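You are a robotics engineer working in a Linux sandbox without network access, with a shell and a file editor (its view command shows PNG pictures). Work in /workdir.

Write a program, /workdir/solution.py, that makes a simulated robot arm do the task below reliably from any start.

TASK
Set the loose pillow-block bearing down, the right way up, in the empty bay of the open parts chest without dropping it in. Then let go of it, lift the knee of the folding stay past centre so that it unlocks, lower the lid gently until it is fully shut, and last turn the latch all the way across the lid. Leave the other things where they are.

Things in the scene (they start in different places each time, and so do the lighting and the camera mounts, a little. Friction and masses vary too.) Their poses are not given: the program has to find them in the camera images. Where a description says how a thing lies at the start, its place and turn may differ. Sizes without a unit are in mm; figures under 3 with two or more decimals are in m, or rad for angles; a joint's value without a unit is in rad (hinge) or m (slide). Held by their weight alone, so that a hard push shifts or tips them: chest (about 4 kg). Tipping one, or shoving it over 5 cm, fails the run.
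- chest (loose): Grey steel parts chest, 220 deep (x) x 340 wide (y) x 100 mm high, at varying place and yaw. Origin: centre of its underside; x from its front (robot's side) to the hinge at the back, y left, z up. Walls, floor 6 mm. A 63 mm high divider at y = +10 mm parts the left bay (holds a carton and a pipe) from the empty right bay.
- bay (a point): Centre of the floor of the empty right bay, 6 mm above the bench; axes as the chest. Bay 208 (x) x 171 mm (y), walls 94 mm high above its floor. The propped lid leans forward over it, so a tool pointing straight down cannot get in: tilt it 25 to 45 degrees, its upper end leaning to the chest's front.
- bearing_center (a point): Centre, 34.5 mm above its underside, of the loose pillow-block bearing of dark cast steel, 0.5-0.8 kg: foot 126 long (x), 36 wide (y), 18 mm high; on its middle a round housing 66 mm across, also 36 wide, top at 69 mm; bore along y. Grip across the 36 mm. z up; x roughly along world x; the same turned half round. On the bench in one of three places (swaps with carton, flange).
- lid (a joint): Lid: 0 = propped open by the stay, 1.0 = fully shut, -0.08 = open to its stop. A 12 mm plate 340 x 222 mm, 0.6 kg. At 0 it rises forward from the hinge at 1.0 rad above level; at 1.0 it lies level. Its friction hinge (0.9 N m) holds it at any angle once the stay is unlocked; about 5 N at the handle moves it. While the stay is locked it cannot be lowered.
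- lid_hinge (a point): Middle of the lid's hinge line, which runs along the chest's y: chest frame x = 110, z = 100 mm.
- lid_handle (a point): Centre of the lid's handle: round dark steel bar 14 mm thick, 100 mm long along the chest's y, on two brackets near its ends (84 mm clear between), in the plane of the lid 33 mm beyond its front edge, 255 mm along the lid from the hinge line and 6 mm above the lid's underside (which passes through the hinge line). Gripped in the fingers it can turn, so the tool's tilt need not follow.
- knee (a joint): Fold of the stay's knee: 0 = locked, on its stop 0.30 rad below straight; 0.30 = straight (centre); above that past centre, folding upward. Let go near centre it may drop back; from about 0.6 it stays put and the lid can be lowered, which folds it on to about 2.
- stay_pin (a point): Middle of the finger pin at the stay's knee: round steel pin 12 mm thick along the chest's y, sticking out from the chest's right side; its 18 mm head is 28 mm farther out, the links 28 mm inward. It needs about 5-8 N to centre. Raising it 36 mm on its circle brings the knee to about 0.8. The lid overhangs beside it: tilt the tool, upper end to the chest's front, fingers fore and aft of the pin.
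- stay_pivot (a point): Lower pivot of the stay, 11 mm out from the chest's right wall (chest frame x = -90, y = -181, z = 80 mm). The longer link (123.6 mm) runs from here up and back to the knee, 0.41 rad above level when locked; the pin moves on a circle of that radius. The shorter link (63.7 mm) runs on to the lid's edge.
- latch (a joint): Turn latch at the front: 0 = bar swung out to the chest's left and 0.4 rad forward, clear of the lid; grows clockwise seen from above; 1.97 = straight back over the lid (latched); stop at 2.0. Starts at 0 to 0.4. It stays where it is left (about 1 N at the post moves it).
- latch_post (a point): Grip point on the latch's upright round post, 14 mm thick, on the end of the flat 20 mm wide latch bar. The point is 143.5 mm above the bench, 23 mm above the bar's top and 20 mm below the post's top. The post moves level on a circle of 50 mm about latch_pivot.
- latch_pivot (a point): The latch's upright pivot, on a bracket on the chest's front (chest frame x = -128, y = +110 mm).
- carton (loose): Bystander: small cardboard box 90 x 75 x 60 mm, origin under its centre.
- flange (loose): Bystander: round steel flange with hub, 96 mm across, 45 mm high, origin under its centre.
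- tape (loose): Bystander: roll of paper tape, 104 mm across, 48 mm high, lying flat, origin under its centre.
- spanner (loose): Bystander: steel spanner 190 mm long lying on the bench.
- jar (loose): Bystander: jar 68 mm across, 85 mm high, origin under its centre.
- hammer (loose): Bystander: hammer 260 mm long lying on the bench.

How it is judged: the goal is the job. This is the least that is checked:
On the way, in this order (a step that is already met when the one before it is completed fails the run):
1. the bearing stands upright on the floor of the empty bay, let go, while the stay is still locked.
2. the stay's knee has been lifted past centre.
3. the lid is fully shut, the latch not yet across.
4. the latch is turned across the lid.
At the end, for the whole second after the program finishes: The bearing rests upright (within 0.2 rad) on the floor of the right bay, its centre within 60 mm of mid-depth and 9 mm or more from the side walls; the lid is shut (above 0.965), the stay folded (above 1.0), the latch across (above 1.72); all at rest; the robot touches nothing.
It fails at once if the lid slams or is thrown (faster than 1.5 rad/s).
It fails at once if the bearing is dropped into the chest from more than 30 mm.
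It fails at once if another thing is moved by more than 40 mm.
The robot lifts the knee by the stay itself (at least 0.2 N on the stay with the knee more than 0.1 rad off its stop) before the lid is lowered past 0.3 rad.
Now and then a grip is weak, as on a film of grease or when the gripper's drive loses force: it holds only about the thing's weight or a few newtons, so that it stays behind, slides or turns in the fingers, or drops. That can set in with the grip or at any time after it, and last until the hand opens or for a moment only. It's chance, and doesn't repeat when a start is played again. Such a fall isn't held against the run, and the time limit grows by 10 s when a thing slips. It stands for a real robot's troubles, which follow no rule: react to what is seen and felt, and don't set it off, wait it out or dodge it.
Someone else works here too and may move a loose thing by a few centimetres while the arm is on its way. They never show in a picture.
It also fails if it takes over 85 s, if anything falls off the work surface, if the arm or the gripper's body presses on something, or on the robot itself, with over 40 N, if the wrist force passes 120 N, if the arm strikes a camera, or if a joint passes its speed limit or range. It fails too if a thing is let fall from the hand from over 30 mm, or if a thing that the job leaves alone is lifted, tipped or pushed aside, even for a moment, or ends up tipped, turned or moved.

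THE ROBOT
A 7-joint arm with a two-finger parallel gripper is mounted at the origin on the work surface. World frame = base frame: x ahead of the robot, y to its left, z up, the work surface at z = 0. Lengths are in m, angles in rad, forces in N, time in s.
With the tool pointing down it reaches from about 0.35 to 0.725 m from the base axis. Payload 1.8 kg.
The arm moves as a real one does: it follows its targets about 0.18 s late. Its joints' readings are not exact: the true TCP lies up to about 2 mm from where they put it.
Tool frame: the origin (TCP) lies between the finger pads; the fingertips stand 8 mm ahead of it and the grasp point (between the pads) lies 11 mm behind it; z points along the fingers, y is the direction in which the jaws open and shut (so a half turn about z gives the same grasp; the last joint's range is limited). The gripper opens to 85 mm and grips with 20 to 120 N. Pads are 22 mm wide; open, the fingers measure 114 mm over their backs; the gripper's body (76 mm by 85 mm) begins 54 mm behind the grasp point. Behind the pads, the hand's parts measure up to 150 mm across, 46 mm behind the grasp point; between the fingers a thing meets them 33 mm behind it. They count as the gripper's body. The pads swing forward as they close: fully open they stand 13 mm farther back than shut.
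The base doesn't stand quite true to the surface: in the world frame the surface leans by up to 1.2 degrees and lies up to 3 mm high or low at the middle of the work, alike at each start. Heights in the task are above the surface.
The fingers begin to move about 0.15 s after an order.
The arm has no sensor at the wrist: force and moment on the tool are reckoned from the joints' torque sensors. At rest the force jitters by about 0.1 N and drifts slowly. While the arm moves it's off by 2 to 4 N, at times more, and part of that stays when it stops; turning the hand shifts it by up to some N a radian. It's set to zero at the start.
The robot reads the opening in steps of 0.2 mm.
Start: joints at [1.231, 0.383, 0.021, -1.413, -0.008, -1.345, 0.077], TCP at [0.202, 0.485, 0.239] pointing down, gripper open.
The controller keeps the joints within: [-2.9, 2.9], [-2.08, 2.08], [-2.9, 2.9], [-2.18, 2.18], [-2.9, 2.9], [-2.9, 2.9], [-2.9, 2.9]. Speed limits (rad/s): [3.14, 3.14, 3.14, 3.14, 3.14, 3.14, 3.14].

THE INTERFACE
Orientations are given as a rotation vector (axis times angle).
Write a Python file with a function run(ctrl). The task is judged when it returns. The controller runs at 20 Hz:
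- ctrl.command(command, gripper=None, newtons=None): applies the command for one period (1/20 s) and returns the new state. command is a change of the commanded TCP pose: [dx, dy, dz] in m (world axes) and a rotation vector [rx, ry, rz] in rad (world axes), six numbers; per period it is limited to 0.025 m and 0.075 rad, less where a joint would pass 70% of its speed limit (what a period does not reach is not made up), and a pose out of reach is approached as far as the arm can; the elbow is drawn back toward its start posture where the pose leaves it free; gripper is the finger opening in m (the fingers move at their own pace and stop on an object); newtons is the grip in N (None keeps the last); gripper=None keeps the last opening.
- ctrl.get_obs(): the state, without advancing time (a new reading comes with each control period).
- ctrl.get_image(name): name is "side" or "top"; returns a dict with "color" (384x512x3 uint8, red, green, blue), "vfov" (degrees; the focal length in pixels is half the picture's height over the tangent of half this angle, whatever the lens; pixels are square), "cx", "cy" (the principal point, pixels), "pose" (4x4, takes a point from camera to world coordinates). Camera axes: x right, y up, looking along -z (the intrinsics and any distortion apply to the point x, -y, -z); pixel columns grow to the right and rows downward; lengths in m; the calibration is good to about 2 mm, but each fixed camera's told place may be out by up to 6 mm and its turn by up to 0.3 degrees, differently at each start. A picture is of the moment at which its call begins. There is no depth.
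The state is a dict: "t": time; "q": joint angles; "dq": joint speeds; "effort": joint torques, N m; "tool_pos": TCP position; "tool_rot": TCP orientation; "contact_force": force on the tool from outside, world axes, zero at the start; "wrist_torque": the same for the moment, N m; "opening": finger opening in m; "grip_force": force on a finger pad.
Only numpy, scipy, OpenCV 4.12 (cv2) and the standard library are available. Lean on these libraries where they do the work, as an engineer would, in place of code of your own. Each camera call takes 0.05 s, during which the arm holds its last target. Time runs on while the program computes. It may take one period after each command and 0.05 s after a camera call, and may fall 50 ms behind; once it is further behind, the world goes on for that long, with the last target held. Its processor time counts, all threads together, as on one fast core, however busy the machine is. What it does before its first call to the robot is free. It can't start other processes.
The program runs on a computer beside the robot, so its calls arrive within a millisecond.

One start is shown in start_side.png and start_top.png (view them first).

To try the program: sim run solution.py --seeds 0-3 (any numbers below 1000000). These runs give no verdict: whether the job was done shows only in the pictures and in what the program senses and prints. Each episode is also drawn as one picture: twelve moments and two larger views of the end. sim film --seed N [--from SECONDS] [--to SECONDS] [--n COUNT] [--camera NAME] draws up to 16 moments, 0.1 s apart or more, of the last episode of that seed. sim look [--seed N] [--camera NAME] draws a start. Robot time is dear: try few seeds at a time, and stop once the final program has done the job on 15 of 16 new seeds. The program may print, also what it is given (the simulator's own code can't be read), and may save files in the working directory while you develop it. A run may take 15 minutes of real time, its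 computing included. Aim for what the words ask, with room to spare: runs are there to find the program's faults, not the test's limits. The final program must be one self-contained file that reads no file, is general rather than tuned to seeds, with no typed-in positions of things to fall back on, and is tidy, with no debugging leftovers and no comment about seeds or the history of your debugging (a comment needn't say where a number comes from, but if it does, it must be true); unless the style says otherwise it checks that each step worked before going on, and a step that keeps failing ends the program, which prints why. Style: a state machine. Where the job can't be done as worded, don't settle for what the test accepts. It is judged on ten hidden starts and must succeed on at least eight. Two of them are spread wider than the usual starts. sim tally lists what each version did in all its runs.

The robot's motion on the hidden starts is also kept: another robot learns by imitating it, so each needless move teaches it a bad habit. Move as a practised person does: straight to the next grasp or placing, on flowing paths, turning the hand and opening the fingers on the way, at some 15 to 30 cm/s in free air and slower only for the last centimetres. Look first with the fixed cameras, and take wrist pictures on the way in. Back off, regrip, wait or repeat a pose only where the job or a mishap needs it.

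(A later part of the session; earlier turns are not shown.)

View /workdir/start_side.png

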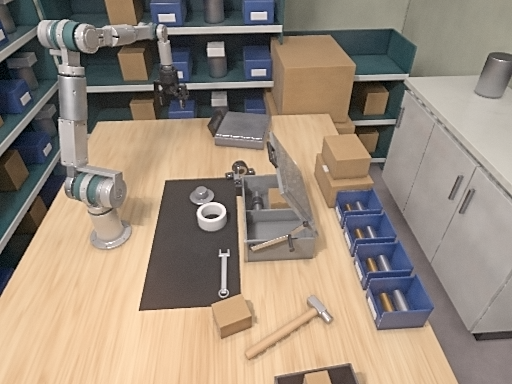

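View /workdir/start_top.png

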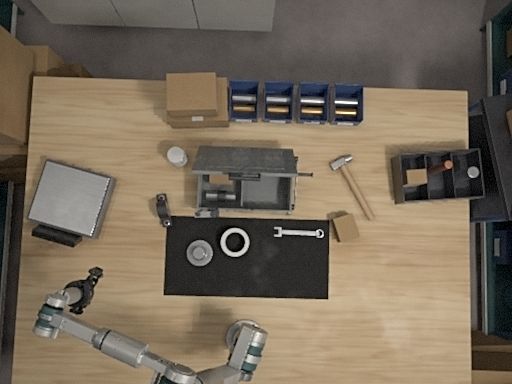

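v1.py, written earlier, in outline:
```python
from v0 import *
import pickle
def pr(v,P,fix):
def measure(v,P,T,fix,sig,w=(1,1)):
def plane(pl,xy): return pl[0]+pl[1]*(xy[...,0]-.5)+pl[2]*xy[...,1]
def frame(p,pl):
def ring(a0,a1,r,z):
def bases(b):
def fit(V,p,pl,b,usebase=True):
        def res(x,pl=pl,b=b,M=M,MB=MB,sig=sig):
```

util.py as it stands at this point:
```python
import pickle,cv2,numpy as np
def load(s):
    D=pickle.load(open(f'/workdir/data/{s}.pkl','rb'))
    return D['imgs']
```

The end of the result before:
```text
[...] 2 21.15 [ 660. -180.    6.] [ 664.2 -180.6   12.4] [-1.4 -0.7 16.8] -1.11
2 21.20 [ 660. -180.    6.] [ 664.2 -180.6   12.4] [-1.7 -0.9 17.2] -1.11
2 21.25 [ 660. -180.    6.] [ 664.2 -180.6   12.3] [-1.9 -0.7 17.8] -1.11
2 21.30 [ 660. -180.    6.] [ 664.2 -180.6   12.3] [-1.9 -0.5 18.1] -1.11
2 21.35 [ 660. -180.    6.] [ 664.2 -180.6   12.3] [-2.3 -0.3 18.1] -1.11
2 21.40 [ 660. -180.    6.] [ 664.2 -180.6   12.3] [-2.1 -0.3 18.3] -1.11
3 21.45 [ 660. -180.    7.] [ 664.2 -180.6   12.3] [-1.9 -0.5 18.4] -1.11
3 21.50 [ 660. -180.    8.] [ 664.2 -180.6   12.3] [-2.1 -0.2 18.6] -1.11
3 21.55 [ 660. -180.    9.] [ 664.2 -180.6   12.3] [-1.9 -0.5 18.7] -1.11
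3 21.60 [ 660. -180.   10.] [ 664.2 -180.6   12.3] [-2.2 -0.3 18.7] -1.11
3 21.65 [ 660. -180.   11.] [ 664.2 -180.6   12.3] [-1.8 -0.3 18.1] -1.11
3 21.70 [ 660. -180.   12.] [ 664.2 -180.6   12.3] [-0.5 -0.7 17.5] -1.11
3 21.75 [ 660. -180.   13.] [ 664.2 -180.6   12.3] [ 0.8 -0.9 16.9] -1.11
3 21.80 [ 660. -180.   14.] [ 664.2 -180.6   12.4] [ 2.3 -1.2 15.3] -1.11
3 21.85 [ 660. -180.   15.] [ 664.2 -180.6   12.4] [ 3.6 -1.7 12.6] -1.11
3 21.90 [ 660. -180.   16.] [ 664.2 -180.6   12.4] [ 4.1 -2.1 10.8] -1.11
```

```bash
cd /workdir; cat > t1.py <<'E'
from v1 import *
from scipy.optimize import nnls
np.set_printoptions(precision=3,suppress=True,linewidth=200)
L=pickle.load(open('data/probe.pkl','rb'))
C=np.array([l[0] for l in L])+[.004,-.00065,0];M=np.array([l[2]['tool_pos'] for l in L]);g=np.array([l[3] for l in L])
idx=[i for i in range(14,len(L)) if C[i-8:i+1,2].min()>.016]
A=np.stack([np.concatenate([C[i-k] for i in idx]) for k in range(12)],1);b=np.concatenate([M[i] for i in idx])
w=np.linalg.lstsq(np.r_[A,.01*np.eye(12)],np.r_[b,np.zeros(12)],rcond=None)[0];print(w,np.std(A@w-b)*1000,np.abs(A@w-b).max()*1000)
for i in list(range(0,45,2))+list(range(100,175,3)): print(i,g[i],C[i],(M[i]-sum(w[k]*C[max(i-k,0)] for k in range(12)))*1000,L[i][2]['contact_force'].round(1))
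co=pickle.load(open('data/coarse.pkl','rb'));VV=[[View(i) for n,i in load(s)[:2]] for s in range(24)]
g=np.array([0,.007,-.0144,.0707,.006,.0677,.004,.007])
for it in range(3):
    Fs=[fit(V,(co[s][0]+co[s][1])/2,g[:3],g[3:]) for s,V in enumerate(VV)]
    H=np.zeros((8,8));gr=np.zeros(8)
    for x,res in Fs:
        z=np.r_[x,g];f=lambda z:res(z[:15],z[15:18],z[18:]);r=f(z);J=np.array([(f(z+1e-5*e)-r)/1e-5 for e in np.eye(23)]).T
        Q=np.linalg.qr(J[:,:15])[0];Jg=J[:,15:]-Q@(Q.T@J[:,15:]);H+=Jg.T@Jg;gr+=Jg.T@r
    for k in (0,1,2,4):H[k,k]+=1e11
    g=g-np.linalg.solve(H,gr);print(g*1000,np.mean([x[3:] for x,_ in Fs],0)*1000,np.std([x[3:] for x,_ in Fs],0)*1000)
pickle.dump((g,[x for x,_ in Fs]),open('data/fits.pkl','wb'))
# mean rectified views of chest
pl=g[:3]
def mean_view(k,fn,us,vs):
    acc=0
    for V,(x,_) in zip(VV,Fs):
        R,c=frame(x,pl);U,W=np.meshgrid(us,vs);v=V[k]
        acc=acc+v.sample(v.rgb.astype(np.float32),pr(v,fn(U,W)@R.T+c,x[3:].reshape(2,6)[k]))
    return (acc/24)[...,::-1].clip(0,255).astype(np.uint8)
a=mean_view(1,lambda U,W:np.dstack([U,0*U-.181,W]),np.arange(-.15,.15,.0003333),np.arange(.25,-.02,-.0003333))
b=mean_view(0,lambda U,W:np.dstack([W,U,0*U+.12]),np.arange(.25,-.25,-.0005),np.arange(.17,-.2,-.0005))
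im=np.zeros((820,1910,3),np.uint8);im[:a.shape[0],:a.shape[1]]=a;im[:b.shape[0],905:905+b.shape[1]]=b;cv2.imwrite('z1.png',im)
E
python3 t1.py
```

View /workdir/z1.png

```text
[-0.097  0.206  0.273  0.242  0.176  0.095  0.021 -0.013  0.008  0.077  0.13  -0.118] 1.4424770843326966 6.260528895446066
0 0 [0.202 0.484 0.238] [-4.965  0.748  0.422] [-0.7 -0.1 -0.2]
2 0 [0.205 0.48  0.233] [-4.583  0.897  0.436] [-0.6 -0.8 -0.1]
4 0 [0.21  0.473 0.223] [-2.54   3.412  1.735] [-0.8 -1.4  0.4]
6 0 [0.217 0.463 0.211] [-3.538  2.854  0.958] [ 0.3 -0.2  0.8]
8 0 [0.224 0.453 0.197] [-3.465  2.089  0.371] [0.2 0.9 1.4]
10 0 [0.232 0.441 0.182] [-1.889  1.369  0.172] [-0.2  2.1 -0. ]
12 0 [0.239 0.431 0.168] [-1.188  1.01   0.516] [ 0.5 -1.   1.3]
14 0 [0.246 0.421 0.155] [-0.14  -0.017  1.704] [ 0.4 -0.4  0.4]
16 0 [0.251 0.414 0.146] [-0.213  0.212  3.392] [-0.2 -1.1  1.1]
18 0 [0.254 0.41  0.141] [-0.341  0.371  3.955] [ 1.  -1.2  0.3]
20 0 [0.254 0.409 0.139] [-0.232  0.278  3.42 ] [ 0.8 -1.3  0.2]
22 0 [0.254 0.409 0.129] [-0.272  0.284  2.088] [ 0.9 -1.8  1.6]
24 0 [0.254 0.409 0.113] [-0.353  0.464  1.069] [ 0.7 -1.3  1.2]
26 0 [0.254 0.409 0.093] [0.113 0.093 0.651] [ 0.4 -1.1  0.6]
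28 0 [0.254 0.409 0.072] [ 0.825 -0.437  0.288] [ 1.5 -1.1  1.3]
30 0 [0.254 0.409 0.052] [ 0.97  -0.66  -0.185] [ 0.6 -0.9  1.6]
32 0 [0.254 0.409 0.036] [ 0.955 -0.782  0.274] [ 1.3 -0.9  0.4]
34 0 [0.254 0.409 0.026] [ 0.831 -1.011  0.813] [ 0.1 -0.6  1. ]
36 0 [0.254 0.409 0.025] [ 0.682 -1.316  1.272] [ 0.9 -0.5 -0.6]
38 0 [0.254 0.409 0.025] [ 0.43  -1.12   1.375] [ 0.6 -0.4  0.3]
40 0 [0.254 0.409 0.025] [ 0.284 -0.737  1.49 ] [ 1.  -0.5 -0.1]
42 0 [0.254 0.409 0.025] [ 0.051 -0.504  1.653] [ 0.7 -0.7 -0.3]
44 1 [0.254 0.409 0.024] [-0.151 -0.406  1.298] [ 0.6 -0.3 -0.2]
100 0 [0.254 0.409 0.113] [-1.71  -1.79  -0.214] [ 1.3  1.3 -0.6]
103 0 [0.254 0.409 0.138] [-1.184 -1.364 -0.951] [0.6 0.2 1. ]
106 0 [0.255 0.406 0.14 ] [-0.842 -1.722 -1.553] [ 2.2 -0.9 -0.3]
109 0 [0.26  0.392 0.14 ] [-2.275 -0.095 -1.032] [ 2.1 -1.6 -2.2]
112 0 [0.268 0.367 0.14 ] [-2.235  2.278  0.04 ] [ 0.4 -0.7 -1.2]
115 0 [0.278 0.333 0.14 ] [ 0.483 -0.462  0.924] [ 0.4 -0.7 -0.7]
118 0 [0.291 0.294 0.14 ] [ 1.068 -0.781  1.106] [1.6 1.6 0.5]
121 0 [0.304 0.25  0.14 ] [ 1.639 -0.803  1.304] [0.5 0.3 0. ]
124 0 [0.319 0.204 0.14 ] [ 2.024 -0.756  1.423] [ 1.8  0.8 -1. ]
127 0 [0.334 0.159 0.14 ] [ 2.24  -0.766  1.459] [ 1.2  1.8 -0.5]
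130 0 [0.347 0.115 0.14 ] [ 2.553 -1.676  1.426] [ 1.3 -0.1  0.3]
133 0 [0.36  0.075 0.14 ] [ 2.024 -1.932  1.696] [ 2.9 -0.1  0.8]
136 0 [0.37  0.042 0.14 ] [-1.35  -3.058  1.011] [ 2.6  0.2 -1.3]
139 0 [0.378 0.017 0.14 ] [-2.562 -2.847  0.895] [ 2.1  0.5 -0.9]
142 0 [0.383 0.002 0.14 ] [-3.259 -2.526  0.906] [ 2.4 -1.2 -0.6]
145 0 [ 0.384 -0.001  0.139] [-3.25  -2.18   0.817] [ 1.6 -1.4 -0.9]
148 0 [ 0.384 -0.001  0.122] [-1.827 -1.837  0.636] [ 0.  -1.6  0.4]
151 0 [ 0.384 -0.001  0.093] [2.699 0.08  1.243] [ 2.5 -0.9  0.3]
154 0 [ 0.384 -0.001  0.061] [1.554 0.181 0.639] [ 2.1 -1.1  1.1]
157 0 [ 0.384 -0.001  0.036] [1.685 0.201 1.126] [ 2.1 -0.8  0.9]
160 0 [ 0.384 -0.001  0.025] [1.34  0.051 1.982] [ 3.2 -0.7  0.5]
163 0 [ 0.384 -0.001  0.025] [ 0.767 -0.178  2.025] [ 2.1 -0.   1.2]
166 0 [ 0.384 -0.001  0.025] [ 0.293 -0.142  1.808] [ 2.8 -0.2  1.3]
169 1 [ 0.384 -0.001  0.024] [-0.031 -0.042  1.388] [ 3.2 -0.2  1.2]
172 1 [ 0.384 -0.001  0.021] [-0.189  0.008  0.692] [ 3.4 -0.1  1.5]
[ -0.      7.    -14.4    70.291   6.     67.635   5.311   7.541] [-0.297  0.098  1.719 -0.063 -0.576 -0.295  1.228 -1.987  1.655  0.052 -1.185  0.257] [2.256 2.364 1.79  1.268 1.244 0.78  1.949 2.6   2.485 0.95  0.951 0.999]
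[ -0.      7.    -14.4    70.12    6.     67.674   5.706   7.561] [-0.446  0.211  1.769 -0.08  -0.48   0.071  0.932 -1.727  1.683  0.205 -0.804 -0.081] [2.273 2.383 1.885 1.279 1.252 0.722 1.939 2.625 2.508 0.974 0.967 0.959]
[ -0.      7.    -14.4    70.112   6.     67.648   5.782   7.575] [-0.507  0.226  1.854 -0.104 -0.468  0.193  0.871 -1.659  1.652  0.23  -0.666 -0.199] [2.273 2.393 1.829 1.279 1.248 0.729 1.973 2.616 2.533 0.957 0.944 0.963]
```

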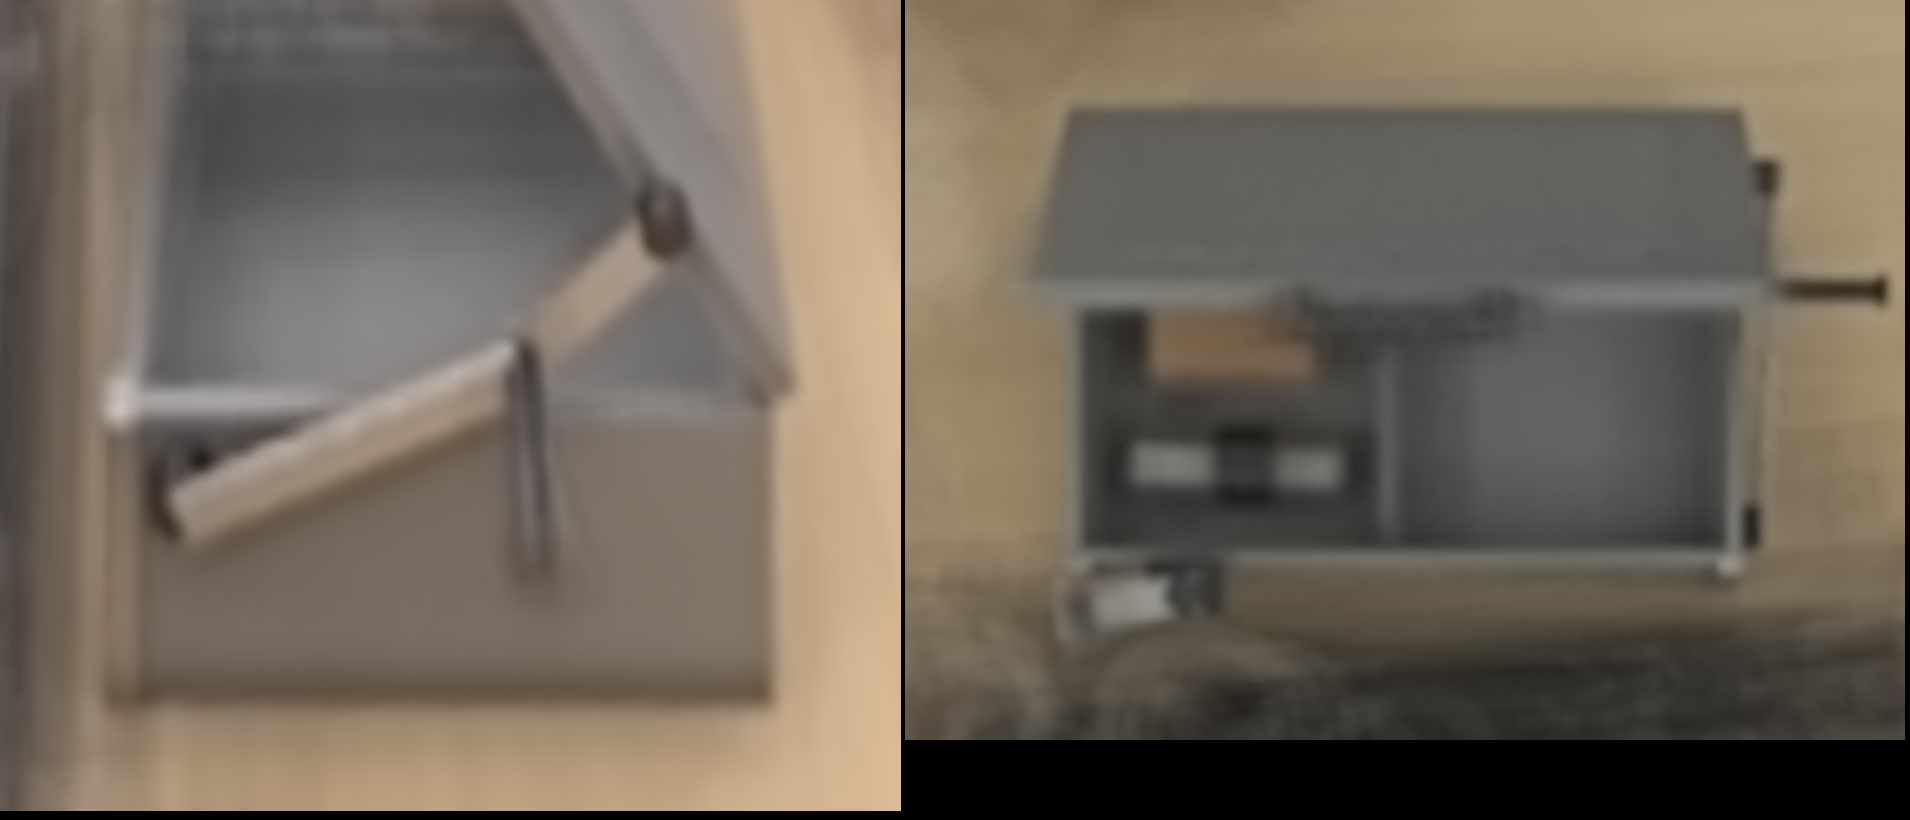

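```bash
cd /workdir; cat > part_vision.py <<'E'
"""Stow a pillow-block bearing in a parts chest, unlock the stay, shut the lid and latch it.

All geometry is in the bench frame (the world frame levelled to the work surface), in m and rad.
A thing's place is (x, y, yaw). A hand pose is (x, y, z, yaw, tilt, spin): the grasp point, the
heading toward which the fingers lean, their lean from straight down, and the turn about their own
axis (0: jaws across the heading; pi/2: jaws fore and aft).
"""
from collections import Counter, deque

import cv2
import numpy as np
from scipy.optimize import brentq, least_squares
from scipy.spatial.transform import Rotation

cv2.setNumThreads(1)

# ---------------------------------------------------------------- geometry

# The bench in the world frame, measured by touching it with the fingertips at four places.
BENCH_TURN = Rotation.from_rotvec([-0.0144, -0.007, 0.0]).as_matrix()
BENCH_ORIGIN = np.array([0.0, 0.0, -0.004])

HINGE = np.array([0.110, 0.0, 0.100])
STAY_PIVOT = np.array([-0.090, -0.181, 0.080])
LONG_LINK, SHORT_LINK = 0.1236, 0.0637
LINK_LOCKED, LINK_LIFTED = 0.41, 0.70       # slope of the long link
LATCH_PIVOT = np.array([-0.128, 0.110, 0.0])
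FLOOR = 0.006
EYE = np.eye(3)


def rot_y(a):
    c, s = np.cos(a), np.sin(a)
    return np.array([[c, 0, s], [0, 1, 0], [-s, 0, c]])


def rot_z(a):
    c, s = np.cos(a), np.sin(a)
    return np.array([[c, -s, 0], [s, c, 0], [0, 0, 1]])


def wrap(a, period=2 * np.pi):
    return (a + period / 2) % period - period / 2


def to_bench(points):
    return (points - BENCH_ORIGIN) @ BENCH_TURN


def put(points, place, shift=1.0):
    """Points (N, 3) of a thing standing at one place (3,) or at many (M, 3); shift=0 for directions."""
    x, y, yaw = np.moveaxis(np.asarray(place)[..., None], -2, 0)
    c, s = np.cos(yaw), np.sin(yaw)
    u, v, w = np.atleast_2d(points).T
    return np.stack(np.broadcast_arrays(c * u - s * v + shift * x, s * u + c * v + shift * y, w), -1)


def local(points, place):
    return (points - [place[0], place[1], 0]) @ rot_z(place[2])


def on_lid(along, y, above, lid):
    return HINGE + rot_y(1 - lid) @ [-along, y, above]


def handle_at(lid):
    return on_lid(0.255, 0, 0.006, lid)


def knee_at(slope, y=STAY_PIVOT[1]):
    return np.array([STAY_PIVOT[0] + LONG_LINK * np.cos(slope), y, STAY_PIVOT[2] + LONG_LINK * np.sin(slope)])


def stay_top(lid):
    return on_lid(0.0803, STAY_PIVOT[1], 0.006, lid)


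def lid_for(slope):
    """The lid's angle that goes with a slope of the stay's long link, early in its fold."""
    return brentq(lambda lid: np.linalg.norm(stay_top(lid) - knee_at(slope)) - SHORT_LINK, -0.2, 0.45)


def latch_heading(latch):
    return np.pi / 2 + 0.4 - latch


def on_latch(along, across, z, latch):
    return LATCH_PIVOT + rot_z(latch_heading(latch)) @ [along, across, z]


def hand_turn(pose):
    return rot_z(pose[3]) @ rot_y(-pose[4]) @ rot_z(pose[5]) @ np.diag([1, -1, -1])


def backed(pose, distance):
    """The pose drawn back along the fingers."""
    return np.r_[pose[:3] - distance * hand_turn(pose)[:, 2], pose[3:]]


def raised(pose, height):
    return pose + [0, 0, height, 0, 0, 0]


# Solids are lists of boxes: (centre, half sizes, turn).

def chest_solid(lid):
    boxes = [((0, 0, 0.003), (0.110, 0.170, 0.003), EYE),
             ((0, 0.010, 0.0345), (0.104, 0.003, 0.0345), EYE),
             (on_lid(0.111, 0, 0.006, lid), (0.111, 0.170, 0.006), rot_y(1 - lid))]
    for side in (-1, 1):
        boxes += [((0, side * 0.167, 0.05), (0.110, 0.003, 0.05), EYE),
                  ((side * 0.107, 0, 0.05), (0.003, 0.170, 0.05), EYE)]
    return boxes


def hand_solid(pose, opening):
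    turn = hand_turn(pose)
    parts = [((0, 0, -0.062), (0.020, 0.070, 0.029)), ((0, 0, -0.100), (0.038, 0.043, 0.046)),
             ((0, 0, -0.230), (0.035, 0.035, 0.090))]
    for side in (-1, 1):
        parts += [((0, side * (opening / 2 + 0.007), 0), (0.011, 0.007, 0.019)),
                  ((0, side * (opening / 2 + 0.014), -0.026), (0.018, 0.016, 0.008))]
    return [(pose[:3] + turn @ centre, half, turn) for centre, half in parts]


def put_solid(boxes, place):
    return [(put(centre, place)[0], half, rot_z(place[2]) @ turn) for centre, half, turn in boxes]


def in_sight(points, eye, boxes):
    """Which of the points no box hides from the eye."""
    centre, half, turn = (np.array(a) for a in zip(*boxes))
    start = (points - centre[:, None]) @ turn
    ray = (eye - points) @ turn + 1e-12
    half = half[:, None] - 0.0005
    a, b = (-half - start) / ray, (half - start) / ray
    near, far = np.minimum(a, b).max(2), np.maximum(a, b).min(2)
    return ~((near < far) & (far > 0)).any(0)


# Outlines are pairs of arrays: points on a thing's edges, and the edges' directions there.

def polyline(corners, spacing):
    corners = np.asarray(corners, float)
    points, directions = [], []
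    for a, b in zip(corners, corners[1:]):
        length = np.linalg.norm(b - a)
        n = max(1, round(length / spacing))
        points.append(a + np.outer((np.arange(n) + 0.5) / n, b - a))
        directions.append(np.tile((b - a) / length, (n, 1)))
    return np.vstack(points), np.vstack(directions)


def arc(centre, radius, degrees, u=EYE[0], v=EYE[1]):
    c, s = np.cos(np.radians(degrees))[:, None], np.sin(np.radians(degrees))[:, None]
    return centre + radius * (c * u + s * v), c * v - s * u


def join(outlines):
    return tuple(np.vstack(part) for part in zip(*outlines))


def rectangle(half_x, half_y, z):
    return [(i * half_x, j * half_y, z) for i, j in ((-1, -1), (1, -1), (1, 1), (-1, 1), (-1, -1))]


def lid_outline(lid, spacing):
    return join(polyline([on_lid(0.111 + u, y, above, lid) for u, y, _ in rectangle(0.111, 0.170, 0)], spacing)
                for above in (0, 0.012))


def chest_outline(lid, spacing):
    lines = [rectangle(0.110, 0.170, 0), rectangle(0.110, 0.170, 0.1), rectangle(0.104, 0.164, 0.1)]
    lines += [[(-0.104, y, 0.069), (0.104, y, 0.069)] for y in (0.007, 0.013)]
    return join([polyline(line, spacing) for line in lines] + [lid_outline(lid, spacing)])


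def stay_outline(slope):
    knee, top = knee_at(slope), stay_top(lid_for(slope))
    edges = []
    for a, b, count in ((STAY_PIVOT, knee, 14), (knee, top, 8)):
        along = (b - a) / np.linalg.norm(b - a)
        points = a + np.outer(np.linspace(0.2, 0.9, count), b - a)
        for side in (-1, 1):
            rim = side * (0.008 * np.cross(along, EYE[1]) + 0.003 * EYE[1])
            edges.append((points + rim, np.tile(along, (count, 1))))
    for side in (-1, 1):
        edges.append(polyline([knee_at(slope, y) + side * 0.006 * EYE[0] for y in (-0.190, -0.232)], 0.007))
    return join(edges)


def latch_outline(latch):
    edges = []
    for side in (-1, 1):
        post = on_latch(0.050, 0, 0, latch) + side * 0.007 * EYE[0]
        edges += [polyline([on_latch(along, side * 0.010, 0.1205, latch) for along in (0.012, 0.060)], 0.005),
                  polyline([post + z * EYE[2] for z in (0.125, 0.161)], 0.005)]
    return join(edges)


def base_outline(camera):
    """The rim of the robot's round foot, as far as a camera sees it with the arm at its start."""
    radius, degrees = {"top": (0.0701, np.r_[10:125:6]),
                       "side": (0.0677, np.r_[-190:-145:6, -135:5:6, 15:55:6])}[camera]
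    points, directions = arc(0.006 * EYE[2], radius, degrees)
    return to_bench(points), directions @ BENCH_TURN


HOUSING = np.array([0, 0, 0.036])
WASHERS = np.array([[-0.048, 0, 0.0195], [0.048, 0, 0.0195]])
BEARING_SOLID = [((0, 0, 0.009), (0.063, 0.018, 0.009), EYE),
                 (HOUSING, (0.026, 0.018, 0.026), EYE), (HOUSING, (0.026, 0.018, 0.026), rot_y(np.pi / 4))]
BEARING_OUTLINE = join([polyline(rectangle(0.063, 0.018, z), 0.012) for z in (0, 0.018)]
                       + [arc(HOUSING + y * EYE[1], 0.033, np.r_[-20:201:20], v=EYE[2]) for y in (-0.018, 0.018)])


def bearing_rings():
    """Points inside, on and outside the bearing's bright rings: two washers and the bush's two faces."""
    rings = [(centre, (0.001, 0.008, 0.0145), EYE[1]) for centre in WASHERS]
    rings += [(HOUSING + y * EYE[1], (0.007, 0.018, 0.029), EYE[2]) for y in (-0.019, 0.019)]
    return np.hstack([[arc(centre, r, np.r_[0:360:30], v=v)[0] for r in radii] for centre, radii, v in rings])


BEARING_RINGS = bearing_rings()

# ---------------------------------------------------------------- vision


class View:
    """One picture, as log brightness and warmth of colour, with its camera in the bench frame."""

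    LOG = np.log(np.arange(256, dtype=np.float32) + 20)
    MIX = np.float32([[1 / 3, 1 / 3, 1 / 3], [2, 0, -2]])

    def __init__(self, name, shot, correction):
        self.name = name
        self.image = cv2.transform(cv2.LUT(shot["color"], self.LOG), self.MIX)
        self.brightness = np.ascontiguousarray(self.image[..., 0])
        self.focal = len(self.image) / 2 / np.tan(np.radians(shot["vfov"]) / 2)
        self.centre = np.array([shot["cx"], shot["cy"]])
        self.told_eye = to_bench(shot["pose"][:3, 3])
        self.told_turn = BENCH_TURN.T @ shot["pose"][:3, :3] * [1, -1, -1]
        self.gradients = {}
        self.correct(correction)

    def correct(self, correction):
        self.eye = self.told_eye + correction[:3]
        self.turn = cv2.Rodrigues(correction[3:])[0] @ self.told_turn

    def project(self, points):
        seen = (points - self.eye) @ self.turn
        return seen[..., :2] / seen[..., 2:] * self.focal + self.centre

    def project_edges(self, points, directions):
        pixels = self.project(points)
        along = self.project(points + 0.002 * directions) - pixels
        return pixels, along / (np.hypot(along[..., 0], along[..., 1])[..., None] + 1e-9)

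    @staticmethod
    def sample(image, pixels):
        grid = pixels.reshape(-1, pixels.shape[-2], 2).astype(np.float32)
        values = cv2.remap(image, grid, None, cv2.INTER_LINEAR, borderMode=cv2.BORDER_REPLICATE)
        return values.reshape(pixels.shape[:-1] + image.shape[2:])

    def edge_match(self, points, directions, blur=0.5):
        """For each point, 0 to 1: how clearly the picture has an edge there that runs the same way."""
        if blur not in self.gradients:
            smooth = cv2.GaussianBlur(self.image, (0, 0), blur)
            scale = 1.2 * max(1.0, blur)
            self.gradients[blur] = cv2.merge([cv2.Sobel(smooth, -1, dx, 1 - dx, scale=scale) for dx in (1, 0)])
        pixels, along = self.project_edges(points, directions)
        bx, wx, by, wy = np.moveaxis(self.sample(self.gradients[blur], pixels), -1, 0)
        u, v = np.moveaxis(along.astype(np.float32), -1, 0)
        across = np.sqrt((bx * v - by * u) ** 2 + (wx * v - wy * u) ** 2)
        astray = np.sqrt((bx * u + by * v) ** 2 + (wx * u + wy * v) ** 2)
        strength = np.maximum(across - 1.5 * astray, 0)
        return strength / (strength + 0.6)

    def ring_match(self, inside, on, outside):
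        """For each triple of points, up to 1: how far the middle one outshines the others."""
        inside, on, outside = (self.sample(self.brightness, self.project(p)) for p in (inside, on, outside))
        return np.tanh((on - np.maximum(inside, outside)) / 0.4)

    def nearest_edges(self, points, directions, reach):
        """The picture's edges within about `reach` pixels of the points: pixels, and normals scaled by clarity."""
        pixels, along = self.project_edges(points, directions)
        normal = along[:, ::-1] * [1, -1]
        offsets = np.arange(-6, 6.01, 0.25)
        line = pixels[:, None] + offsets[:, None] * normal[:, None]
        profile = sum(self.sample(self.image, line + k * along[:, None]) for k in (-1, 0, 1)) / 3
        slope, offsets = np.linalg.norm(profile[:, 4:] - profile[:, :-4], axis=2), offsets[2:-2]
        peaks = np.pad((slope[:, 1:-1] >= slope[:, 2:]) & (slope[:, 1:-1] > slope[:, :-2]), ((0, 0), (1, 1)))
        k = (peaks * np.sqrt(slope) * np.exp(-0.5 * (offsets / reach) ** 2)).argmax(1)
        clarity = np.minimum(slope[np.arange(len(k)), k] / 0.1, 1) * (k > 0)
        return pixels + offsets[k, None] * normal, normal * clarity[:, None]


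def grid(centre, spans, steps):
    axes = [c + np.arange(-span, span + step / 2, step) for c, span, step in zip(centre, spans, steps)]
    return np.stack(np.meshgrid(*axes, indexing="ij"), -1).reshape(-1, len(axes))


def best_of(score, candidates):
    values = np.concatenate([score(candidates[i:i + 500]) for i in range(0, len(candidates), 500)])
    return candidates[values.argmax()], values.max()


def climb(score, place, steps):
    """Pattern search for the nearest summit of a score."""
    for scale in (1, 1, 0.5, 0.25):
        place, value = best_of(score, grid(place, scale * np.array(steps), scale * np.array(steps)))
    return place, value


def chest_score(views, near, lid, blockers=(), spacing=0.025, blur=0.5):
    """A function that rates places of the chest, from the edges that would show at about `near`."""
    points, directions = chest_outline(lid, spacing)
    boxes = put_solid(chest_solid(lid), near) + list(blockers)
    shown = [in_sight(put(points, near), view.eye, boxes) for view in views]

    def score(places):
        return np.hstack([view.edge_match(put(points[k], places), put(directions[k], places, 0), blur)
                          for view, k in zip(views, shown) if k.any()]).mean(1)
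    return score


def find_chest(view, centre, spans, lid=0.0, blockers=()):
    coarse = chest_score([view], centre, lid, blockers, spacing=0.05, blur=1.5)
    place, _ = best_of(coarse, grid(centre, spans, (0.012, 0.012, 0.06)))
    return climb(chest_score([view], place, lid, blockers), place, (0.003, 0.003, 0.02))


def calibrate(views, place):
    """Fit the chest's place and the cameras' mounting errors to the edges of chest and robot foot."""
    points, directions = chest_outline(0.0, 0.015)
    shown = [in_sight(put(points, place), view.eye, put_solid(chest_solid(0.0), place)) for view in views]
    bases = [base_outline(view.name) for view in views]
    mounting_error = np.tile(np.repeat([0.0035, 0.002], 3), len(views))

    def outlines(x):
        for view, k, base, correction in zip(views, shown, bases, x[3:].reshape(-1, 6)):
            view.correct(correction)
            yield view, join([(put(points[k], x[:3]), put(directions[k], x[:3], 0)), base])

    def residuals(x, edges, reach):
        misses = np.concatenate([((view.project(outline[0]) - pixels) * normals).sum(1)
                                 for (view, outline), (pixels, normals) in zip(outlines(x), edges)])
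        return np.r_[misses / (1 + (2.5 * misses / reach) ** 2) ** 0.25, x[3:] / mounting_error]

    x = np.r_[place, np.zeros(mounting_error.size)]
    for reach in (4, 3, 2, 1.5, 1):
        edges = [view.nearest_edges(*outline, reach) for view, outline in outlines(x)]
        x = least_squares(residuals, x, x_scale=0.005, max_nfev=5, args=(edges, reach)).x
    return x[:3], {view.name: correction for (view, _), correction in zip(outlines(x), x[3:].reshape(-1, 6))}


def read_joint(views, outline_at, values, chest, blockers):
    """The value at which a part of the chest best fits the pictures, and how well."""
    points, directions = (np.array(part) for part in zip(*map(outline_at, values)))
    shape = points.shape
    points, directions = put(points.reshape(-1, 3), chest), put(directions.reshape(-1, 3), chest, 0)
    total = count = 0
    for view in views:
        shown = in_sight(points, view.eye, blockers).reshape(shape[:2])
        total += (view.edge_match(points.reshape(shape), directions.reshape(shape)) * shown).sum(1)
        count += shown.sum(1)
    scores = total / np.maximum(count, 0.4 * shape[1])
    return values[scores.argmax()], scores.max()


def bearing_score(views, near, rest, blockers):
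    """A function that rates places of the bearing; `rest` is (turn, shift) from standing on the bench."""
    turn, shift = rest
    points, directions = BEARING_OUTLINE[0] @ turn.T + shift, BEARING_OUTLINE[1] @ turn.T
    rings = BEARING_RINGS @ turn.T + shift
    boxes = put_solid([(turn @ c + shift, half, turn @ t) for c, half, t in BEARING_SOLID], near) + blockers
    shown = [(in_sight(put(points, near), view.eye, boxes), in_sight(put(rings[1], near), view.eye, boxes))
             for view in views]

    def score(places):
        total, count = np.zeros(len(places)), 0
        for view, (on_edge, on_ring) in zip(views, shown):
            if on_edge.any():
                total += 0.5 * view.edge_match(put(points[on_edge], places),
                                               put(directions[on_edge], places, 0)).sum(1)
            if on_ring.any():
                total += view.ring_match(*(put(ring[on_ring], places) for ring in rings)).sum(1)
            count += 0.5 * on_edge.sum() + on_ring.sum()
        return total / max(count, 25)
    return score


def ring_map(top, centre, spans, height, radii, step=0.0025):
    """Positions on a level plane, and how clearly a bright ring shows round each."""
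    spots = grid(centre, spans, (step, step))
    spots = spots.reshape(len(np.unique(spots[:, 0])), -1, 2)
    image = top.sample(top.brightness, top.project(np.dstack([spots, np.full(spots.shape[:2], height)])))
    total = 0
    for a in np.radians(np.r_[0:360:45]):
        inside, on, outside = (shifted(image, r / step * np.cos(a), r / step * np.sin(a)) for r in radii)
        total += np.tanh((on - np.maximum(inside, outside)) / 0.4) / 8
    return spots, total


def shifted(image, rows, columns):
    return cv2.warpAffine(image, np.float32([[1, 0, -columns], [0, 1, -rows]]), image.shape[::-1],
                          borderMode=cv2.BORDER_REPLICATE)


def summits(values, count):
    peaks = np.where(values >= cv2.dilate(values, np.ones((7, 7))), values, -1)
    return zip(*np.unravel_index(np.argsort(-peaks, None)[:count], peaks.shape))


def standing(floor):
    return EYE, floor * EYE[2]


def find_bearing(views, centre, spans, floor, blockers):
    """The likeliest place of the upright bearing, found from its washers, and its score."""
    spots, rings = ring_map(views[0], centre, spans, floor + WASHERS[0, 2], (0.001, 0.008, 0.0145))
    yaws = np.arange(-np.pi, np.pi, 0.07)
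    found = []
    for peak in summits(rings, 5):
        places = np.c_[spots[peak] - WASHERS[1, 0] * np.c_[np.cos(yaws), np.sin(yaws)], wrap(yaws, np.pi)]
        place, _ = best_of(bearing_score(views[:1], np.r_[spots[peak], 0], standing(floor), []), places)
        found.append(climb(bearing_score(views, place, standing(floor), blockers), place, (0.002, 0.002, 0.04)))
    return max(found, key=lambda f: f[1])
E
cat > tv.py <<'E'
import time,pickle,sys
from part_vision import *
from util import load
np.set_printoptions(precision=3,suppress=True,linewidth=200)
g,X=pickle.load(open('data/fits.pkl','rb'));T=[];out={}
for s in range(24):
    t0=time.process_time();V=[View(n,i,np.zeros(6)) for n,i in load(s)[:2]];t1=time.process_time()
    p,sc=find_chest(V[0],(.58,0,0),(.12,.24,.42));t2=time.process_time()
    p,fix=calibrate(V,p);t3=time.process_time()
    B=put_solid(chest_solid(0),p)
    b,bs=find_bearing(V,(.5,0),(.25,.62),0,B);t4=time.process_time()
    p2,s2=climb(chest_score(V,p,0),p,(.003,.003,.02));t5=time.process_time()
    la=read_joint(V,latch_outline,np.arange(-.1,2.05,.04),p,B);t6=time.process_time()
    kn=read_joint(V[1:],stay_outline,np.arange(.39,.74,.015),p,B);t7=time.process_time()
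    li=read_joint(V,lambda l:lid_outline(l,.03),np.arange(-.08,1.01,.02),p,B[3:]);t8=time.process_time()
    print(s,p,((p-X[s][:3])*1000).round(),'%.2f'%sc,((p2-p)*1000).round(),'%.2f'%s2,'| b',b,'%.2f'%bs,local(np.r_[b[:2],0],p)[:2],np.r_[la,kn,li].round(2))
    out[s]=(p,b,la[0])
    v=V[0];rgb=load(s)[0][1]['color']
    def dr(k,P,c):
        v=V[k];u=v.project(c).astype(int)-20;im=cv2.resize(load(s)[k][1]['color'][u[1]:u[1]+40,u[0]:u[0]+40,::-1],None,fx=4,fy=4,interpolation=cv2.INTER_CUBIC)
        for q in (v.project(P)-u+.5)*4-.5: cv2.circle(im,tuple(np.round(q).astype(int)),0,(0,0,255),-1)
        return im
    PB=put(np.vstack([BEARING_OUTLINE[0],BEARING_RINGS[1]]),b);PL=put(latch_outline(la[0])[0],p)
    T.append(np.vstack([dr(k,P,P.mean(0)) for P in (PB,PL) for k in (0,1)]))
print(np.diff([t0,t1,t2,t3,t4,t5,t6,t7,t8]))
pickle.dump(out,open('data/places.pkl','wb'))
cv2.imwrite('z1.png',np.vstack([np.hstack(T[:12]),np.hstack(T[12:])]))
E
python3 tv.py
```

View /workdir/z1.png

```text
0 [ 0.595 -0.029 -0.041] [-0.  0.  2.] 0.58 [1. 0. 0.] 0.57 | b [ 0.538  0.458 -0.033] 0.45 [-0.077  0.484] [0.06 0.51 0.4  0.66 0.   0.5 ]
1 [ 0.593 -0.01   0.135] [-0.  1. -2.] 0.58 [0. 1. 0.] 0.60 | b [ 0.513  0.363 -0.293] 0.43 [-0.029  0.38 ] [0.26 0.43 0.39 0.61 0.   0.56]
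2 [ 0.591 -0.094 -0.118] [0. 0. 1.] 0.57 [ 0. -2.  0.] 0.56 | b [ 0.544  0.434 -0.373] 0.51 [-0.109  0.519] [0.3  0.48 0.42 0.57 0.   0.53]
3 [ 0.547 -0.039  0.026] [0. 0. 0.] 0.61 [ 1.  1. -5.] 0.58 | b [ 0.525 -0.324  0.04 ] 0.66 [-0.03  -0.284] [0.38 0.6  0.44 0.56 0.   0.51]
4 [ 0.613 -0.037 -0.122] [-0.  0.  1.] 0.59 [  1.   0. -10.] 0.55 | b [ 0.495  0.391 -0.433] 0.48 [-0.169  0.41 ] [0.22 0.53 0.42 0.5  0.   0.49]
5 [ 0.584  0.135 -0.06 ] [-1. -0.  2.] 0.59 [0. 3. 0.] 0.59 | b [ 0.49   0.473 -0.202] 0.42 [-0.114  0.332] [0.18 0.6  0.42 0.59 0.   0.53]
6 [ 0.553 -0.127 -0.039] [0. 0. 0.] 0.55 [ 1.  2. -5.] 0.59 | b [0.58  0.353 0.418] 0.38 [0.008 0.48 ] [0.38 0.61 0.39 0.53 0.   0.52]
7 [ 0.561 -0.043 -0.08 ] [ 1.  0. -4.] 0.56 [1. 1. 0.] 0.57 | b [ 0.443 -0.282  0.458] 0.58 [-0.098 -0.248] [0.3  0.67 0.4  0.58 0.   0.49]
8 [ 0.514  0.003 -0.135] [ 0.  0. -1.] 0.61 [ 0. -1.  0.] 0.56 | b [ 0.512  0.298 -0.373] 0.36 [-0.042  0.292] [0.3  0.64 0.4  0.46 0.   0.46]
9 [ 0.592  0.063 -0.077] [-0. -0.  3.] 0.57 [ 0. -1.  0.] 0.55 | b [ 0.525 -0.331 -0.173] 0.62 [-0.037 -0.398] [-0.02  0.49  0.42  0.65  0.    0.52]
10 [ 0.612 -0.053 -0.103] [0. 1. 1.] 0.56 [ 0. -1.  5.] 0.55 | b [0.483 0.372 0.01 ] 0.36 [-0.172  0.409] [0.14 0.34 0.4  0.62 0.   0.52]
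11 [ 0.6   -0.048 -0.138] [ 0.  0. -0.] 0.59 [ 1. -1.  5.] 0.55 | b [ 0.45  -0.275  0.028] 0.57 [-0.118 -0.245] [0.14 0.48 0.42 0.45 0.   0.52]
12 [ 0.566 -0.002 -0.086] [2. 1. 2.] 0.57 [1. 0. 5.] 0.52 | b [ 0.393  0.242 -0.123] 0.48 [-0.193  0.229] [ 0.18  0.61  0.4   0.56 -0.02  0.45]
13 [ 0.529  0.059 -0.072] [ 0.  0. -2.] 0.59 [ 0. -2.  5.] 0.55 | b [ 0.414  0.404 -0.282] 0.45 [-0.139  0.336] [0.26 0.52 0.39 0.49 1.   0.47]
14 [ 0.57  -0.018  0.11 ] [-0.  0.  1.] 0.56 [1. 0. 0.] 0.57 | b [ 0.483  0.295 -0.162] 0.52 [-0.052  0.321] [0.34 0.58 0.4  0.67 0.   0.5 ]
15 [ 0.6    0.045 -0.134] [0. 0. 0.] 0.53 [0. 1. 5.] 0.53 | b [ 0.512  0.327 -0.152] 0.42 [-0.125  0.268] [0.1  0.45 0.39 0.67 0.   0.5 ]
16 [ 0.609  0.053 -0.043] [-0.  0. -0.] 0.57 [ 0. -2.  0.] 0.53 | b [ 0.46   0.304 -0.182] 0.41 [-0.159  0.245] [0.3  0.47 0.42 0.6  0.   0.48]
17 [ 0.555 -0.026 -0.036] [ 0.  0. -0.] 0.60 [-1.  2.  0.] 0.59 | b [ 0.339 -0.349  0.27 ] 0.61 [-0.205 -0.33 ] [0.14 0.6  0.4  0.57 1.   0.52]
18 [0.579 0.07  0.067] [-0.  0.  0.] 0.62 [0. 0. 5.] 0.59 | b [ 0.455 -0.344  0.338] 0.56 [-0.151 -0.405] [0.22 0.5  0.42 0.55 0.   0.53]
19 [ 0.608  0.048 -0.125] [1. 0. 0.] 0.53 [ 1. -1.  0.] 0.50 | b [0.344 0.421 0.24 ] 0.46 [-0.308  0.337] [ 0.3   0.54  0.42  0.61 -0.02  0.46]
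20 [ 0.58  -0.088  0.009] [ 0. -1. -1.] 0.61 [ 0.  1. -5.] 0.57 | b [0.567 0.312 0.5  ] 0.55 [-0.009  0.4  ] [0.22 0.46 0.39 0.61 0.   0.52]
21 [ 0.568  0.108 -0.125] [ 2.  1. -2.] 0.49 [1. 1. 5.] 0.52 | b [ 0.521 -0.357 -0.282] 0.62 [ 0.011 -0.467] [0.22 0.67 0.4  0.57 0.   0.47]
22 [0.566 0.058 0.046] [ 1. -0.  0.] 0.53 [ 0. -1.  0.] 0.53 | b [ 0.536 -0.251  0.238] 0.60 [-0.044 -0.308] [0.1  0.64 0.4  0.55 0.   0.5 ]
23 [ 0.579  0.068 -0.118] [ 0.  1. -0.] 0.53 [0. 1. 5.] 0.56 | b [ 0.366 -0.438 -0.482] 0.59 [-0.152 -0.527] [0.3  0.55 0.39 0.71 0.   0.53]
[0.014 0.117 0.232 0.075 0.009 0.015 0.012 0.021]
```

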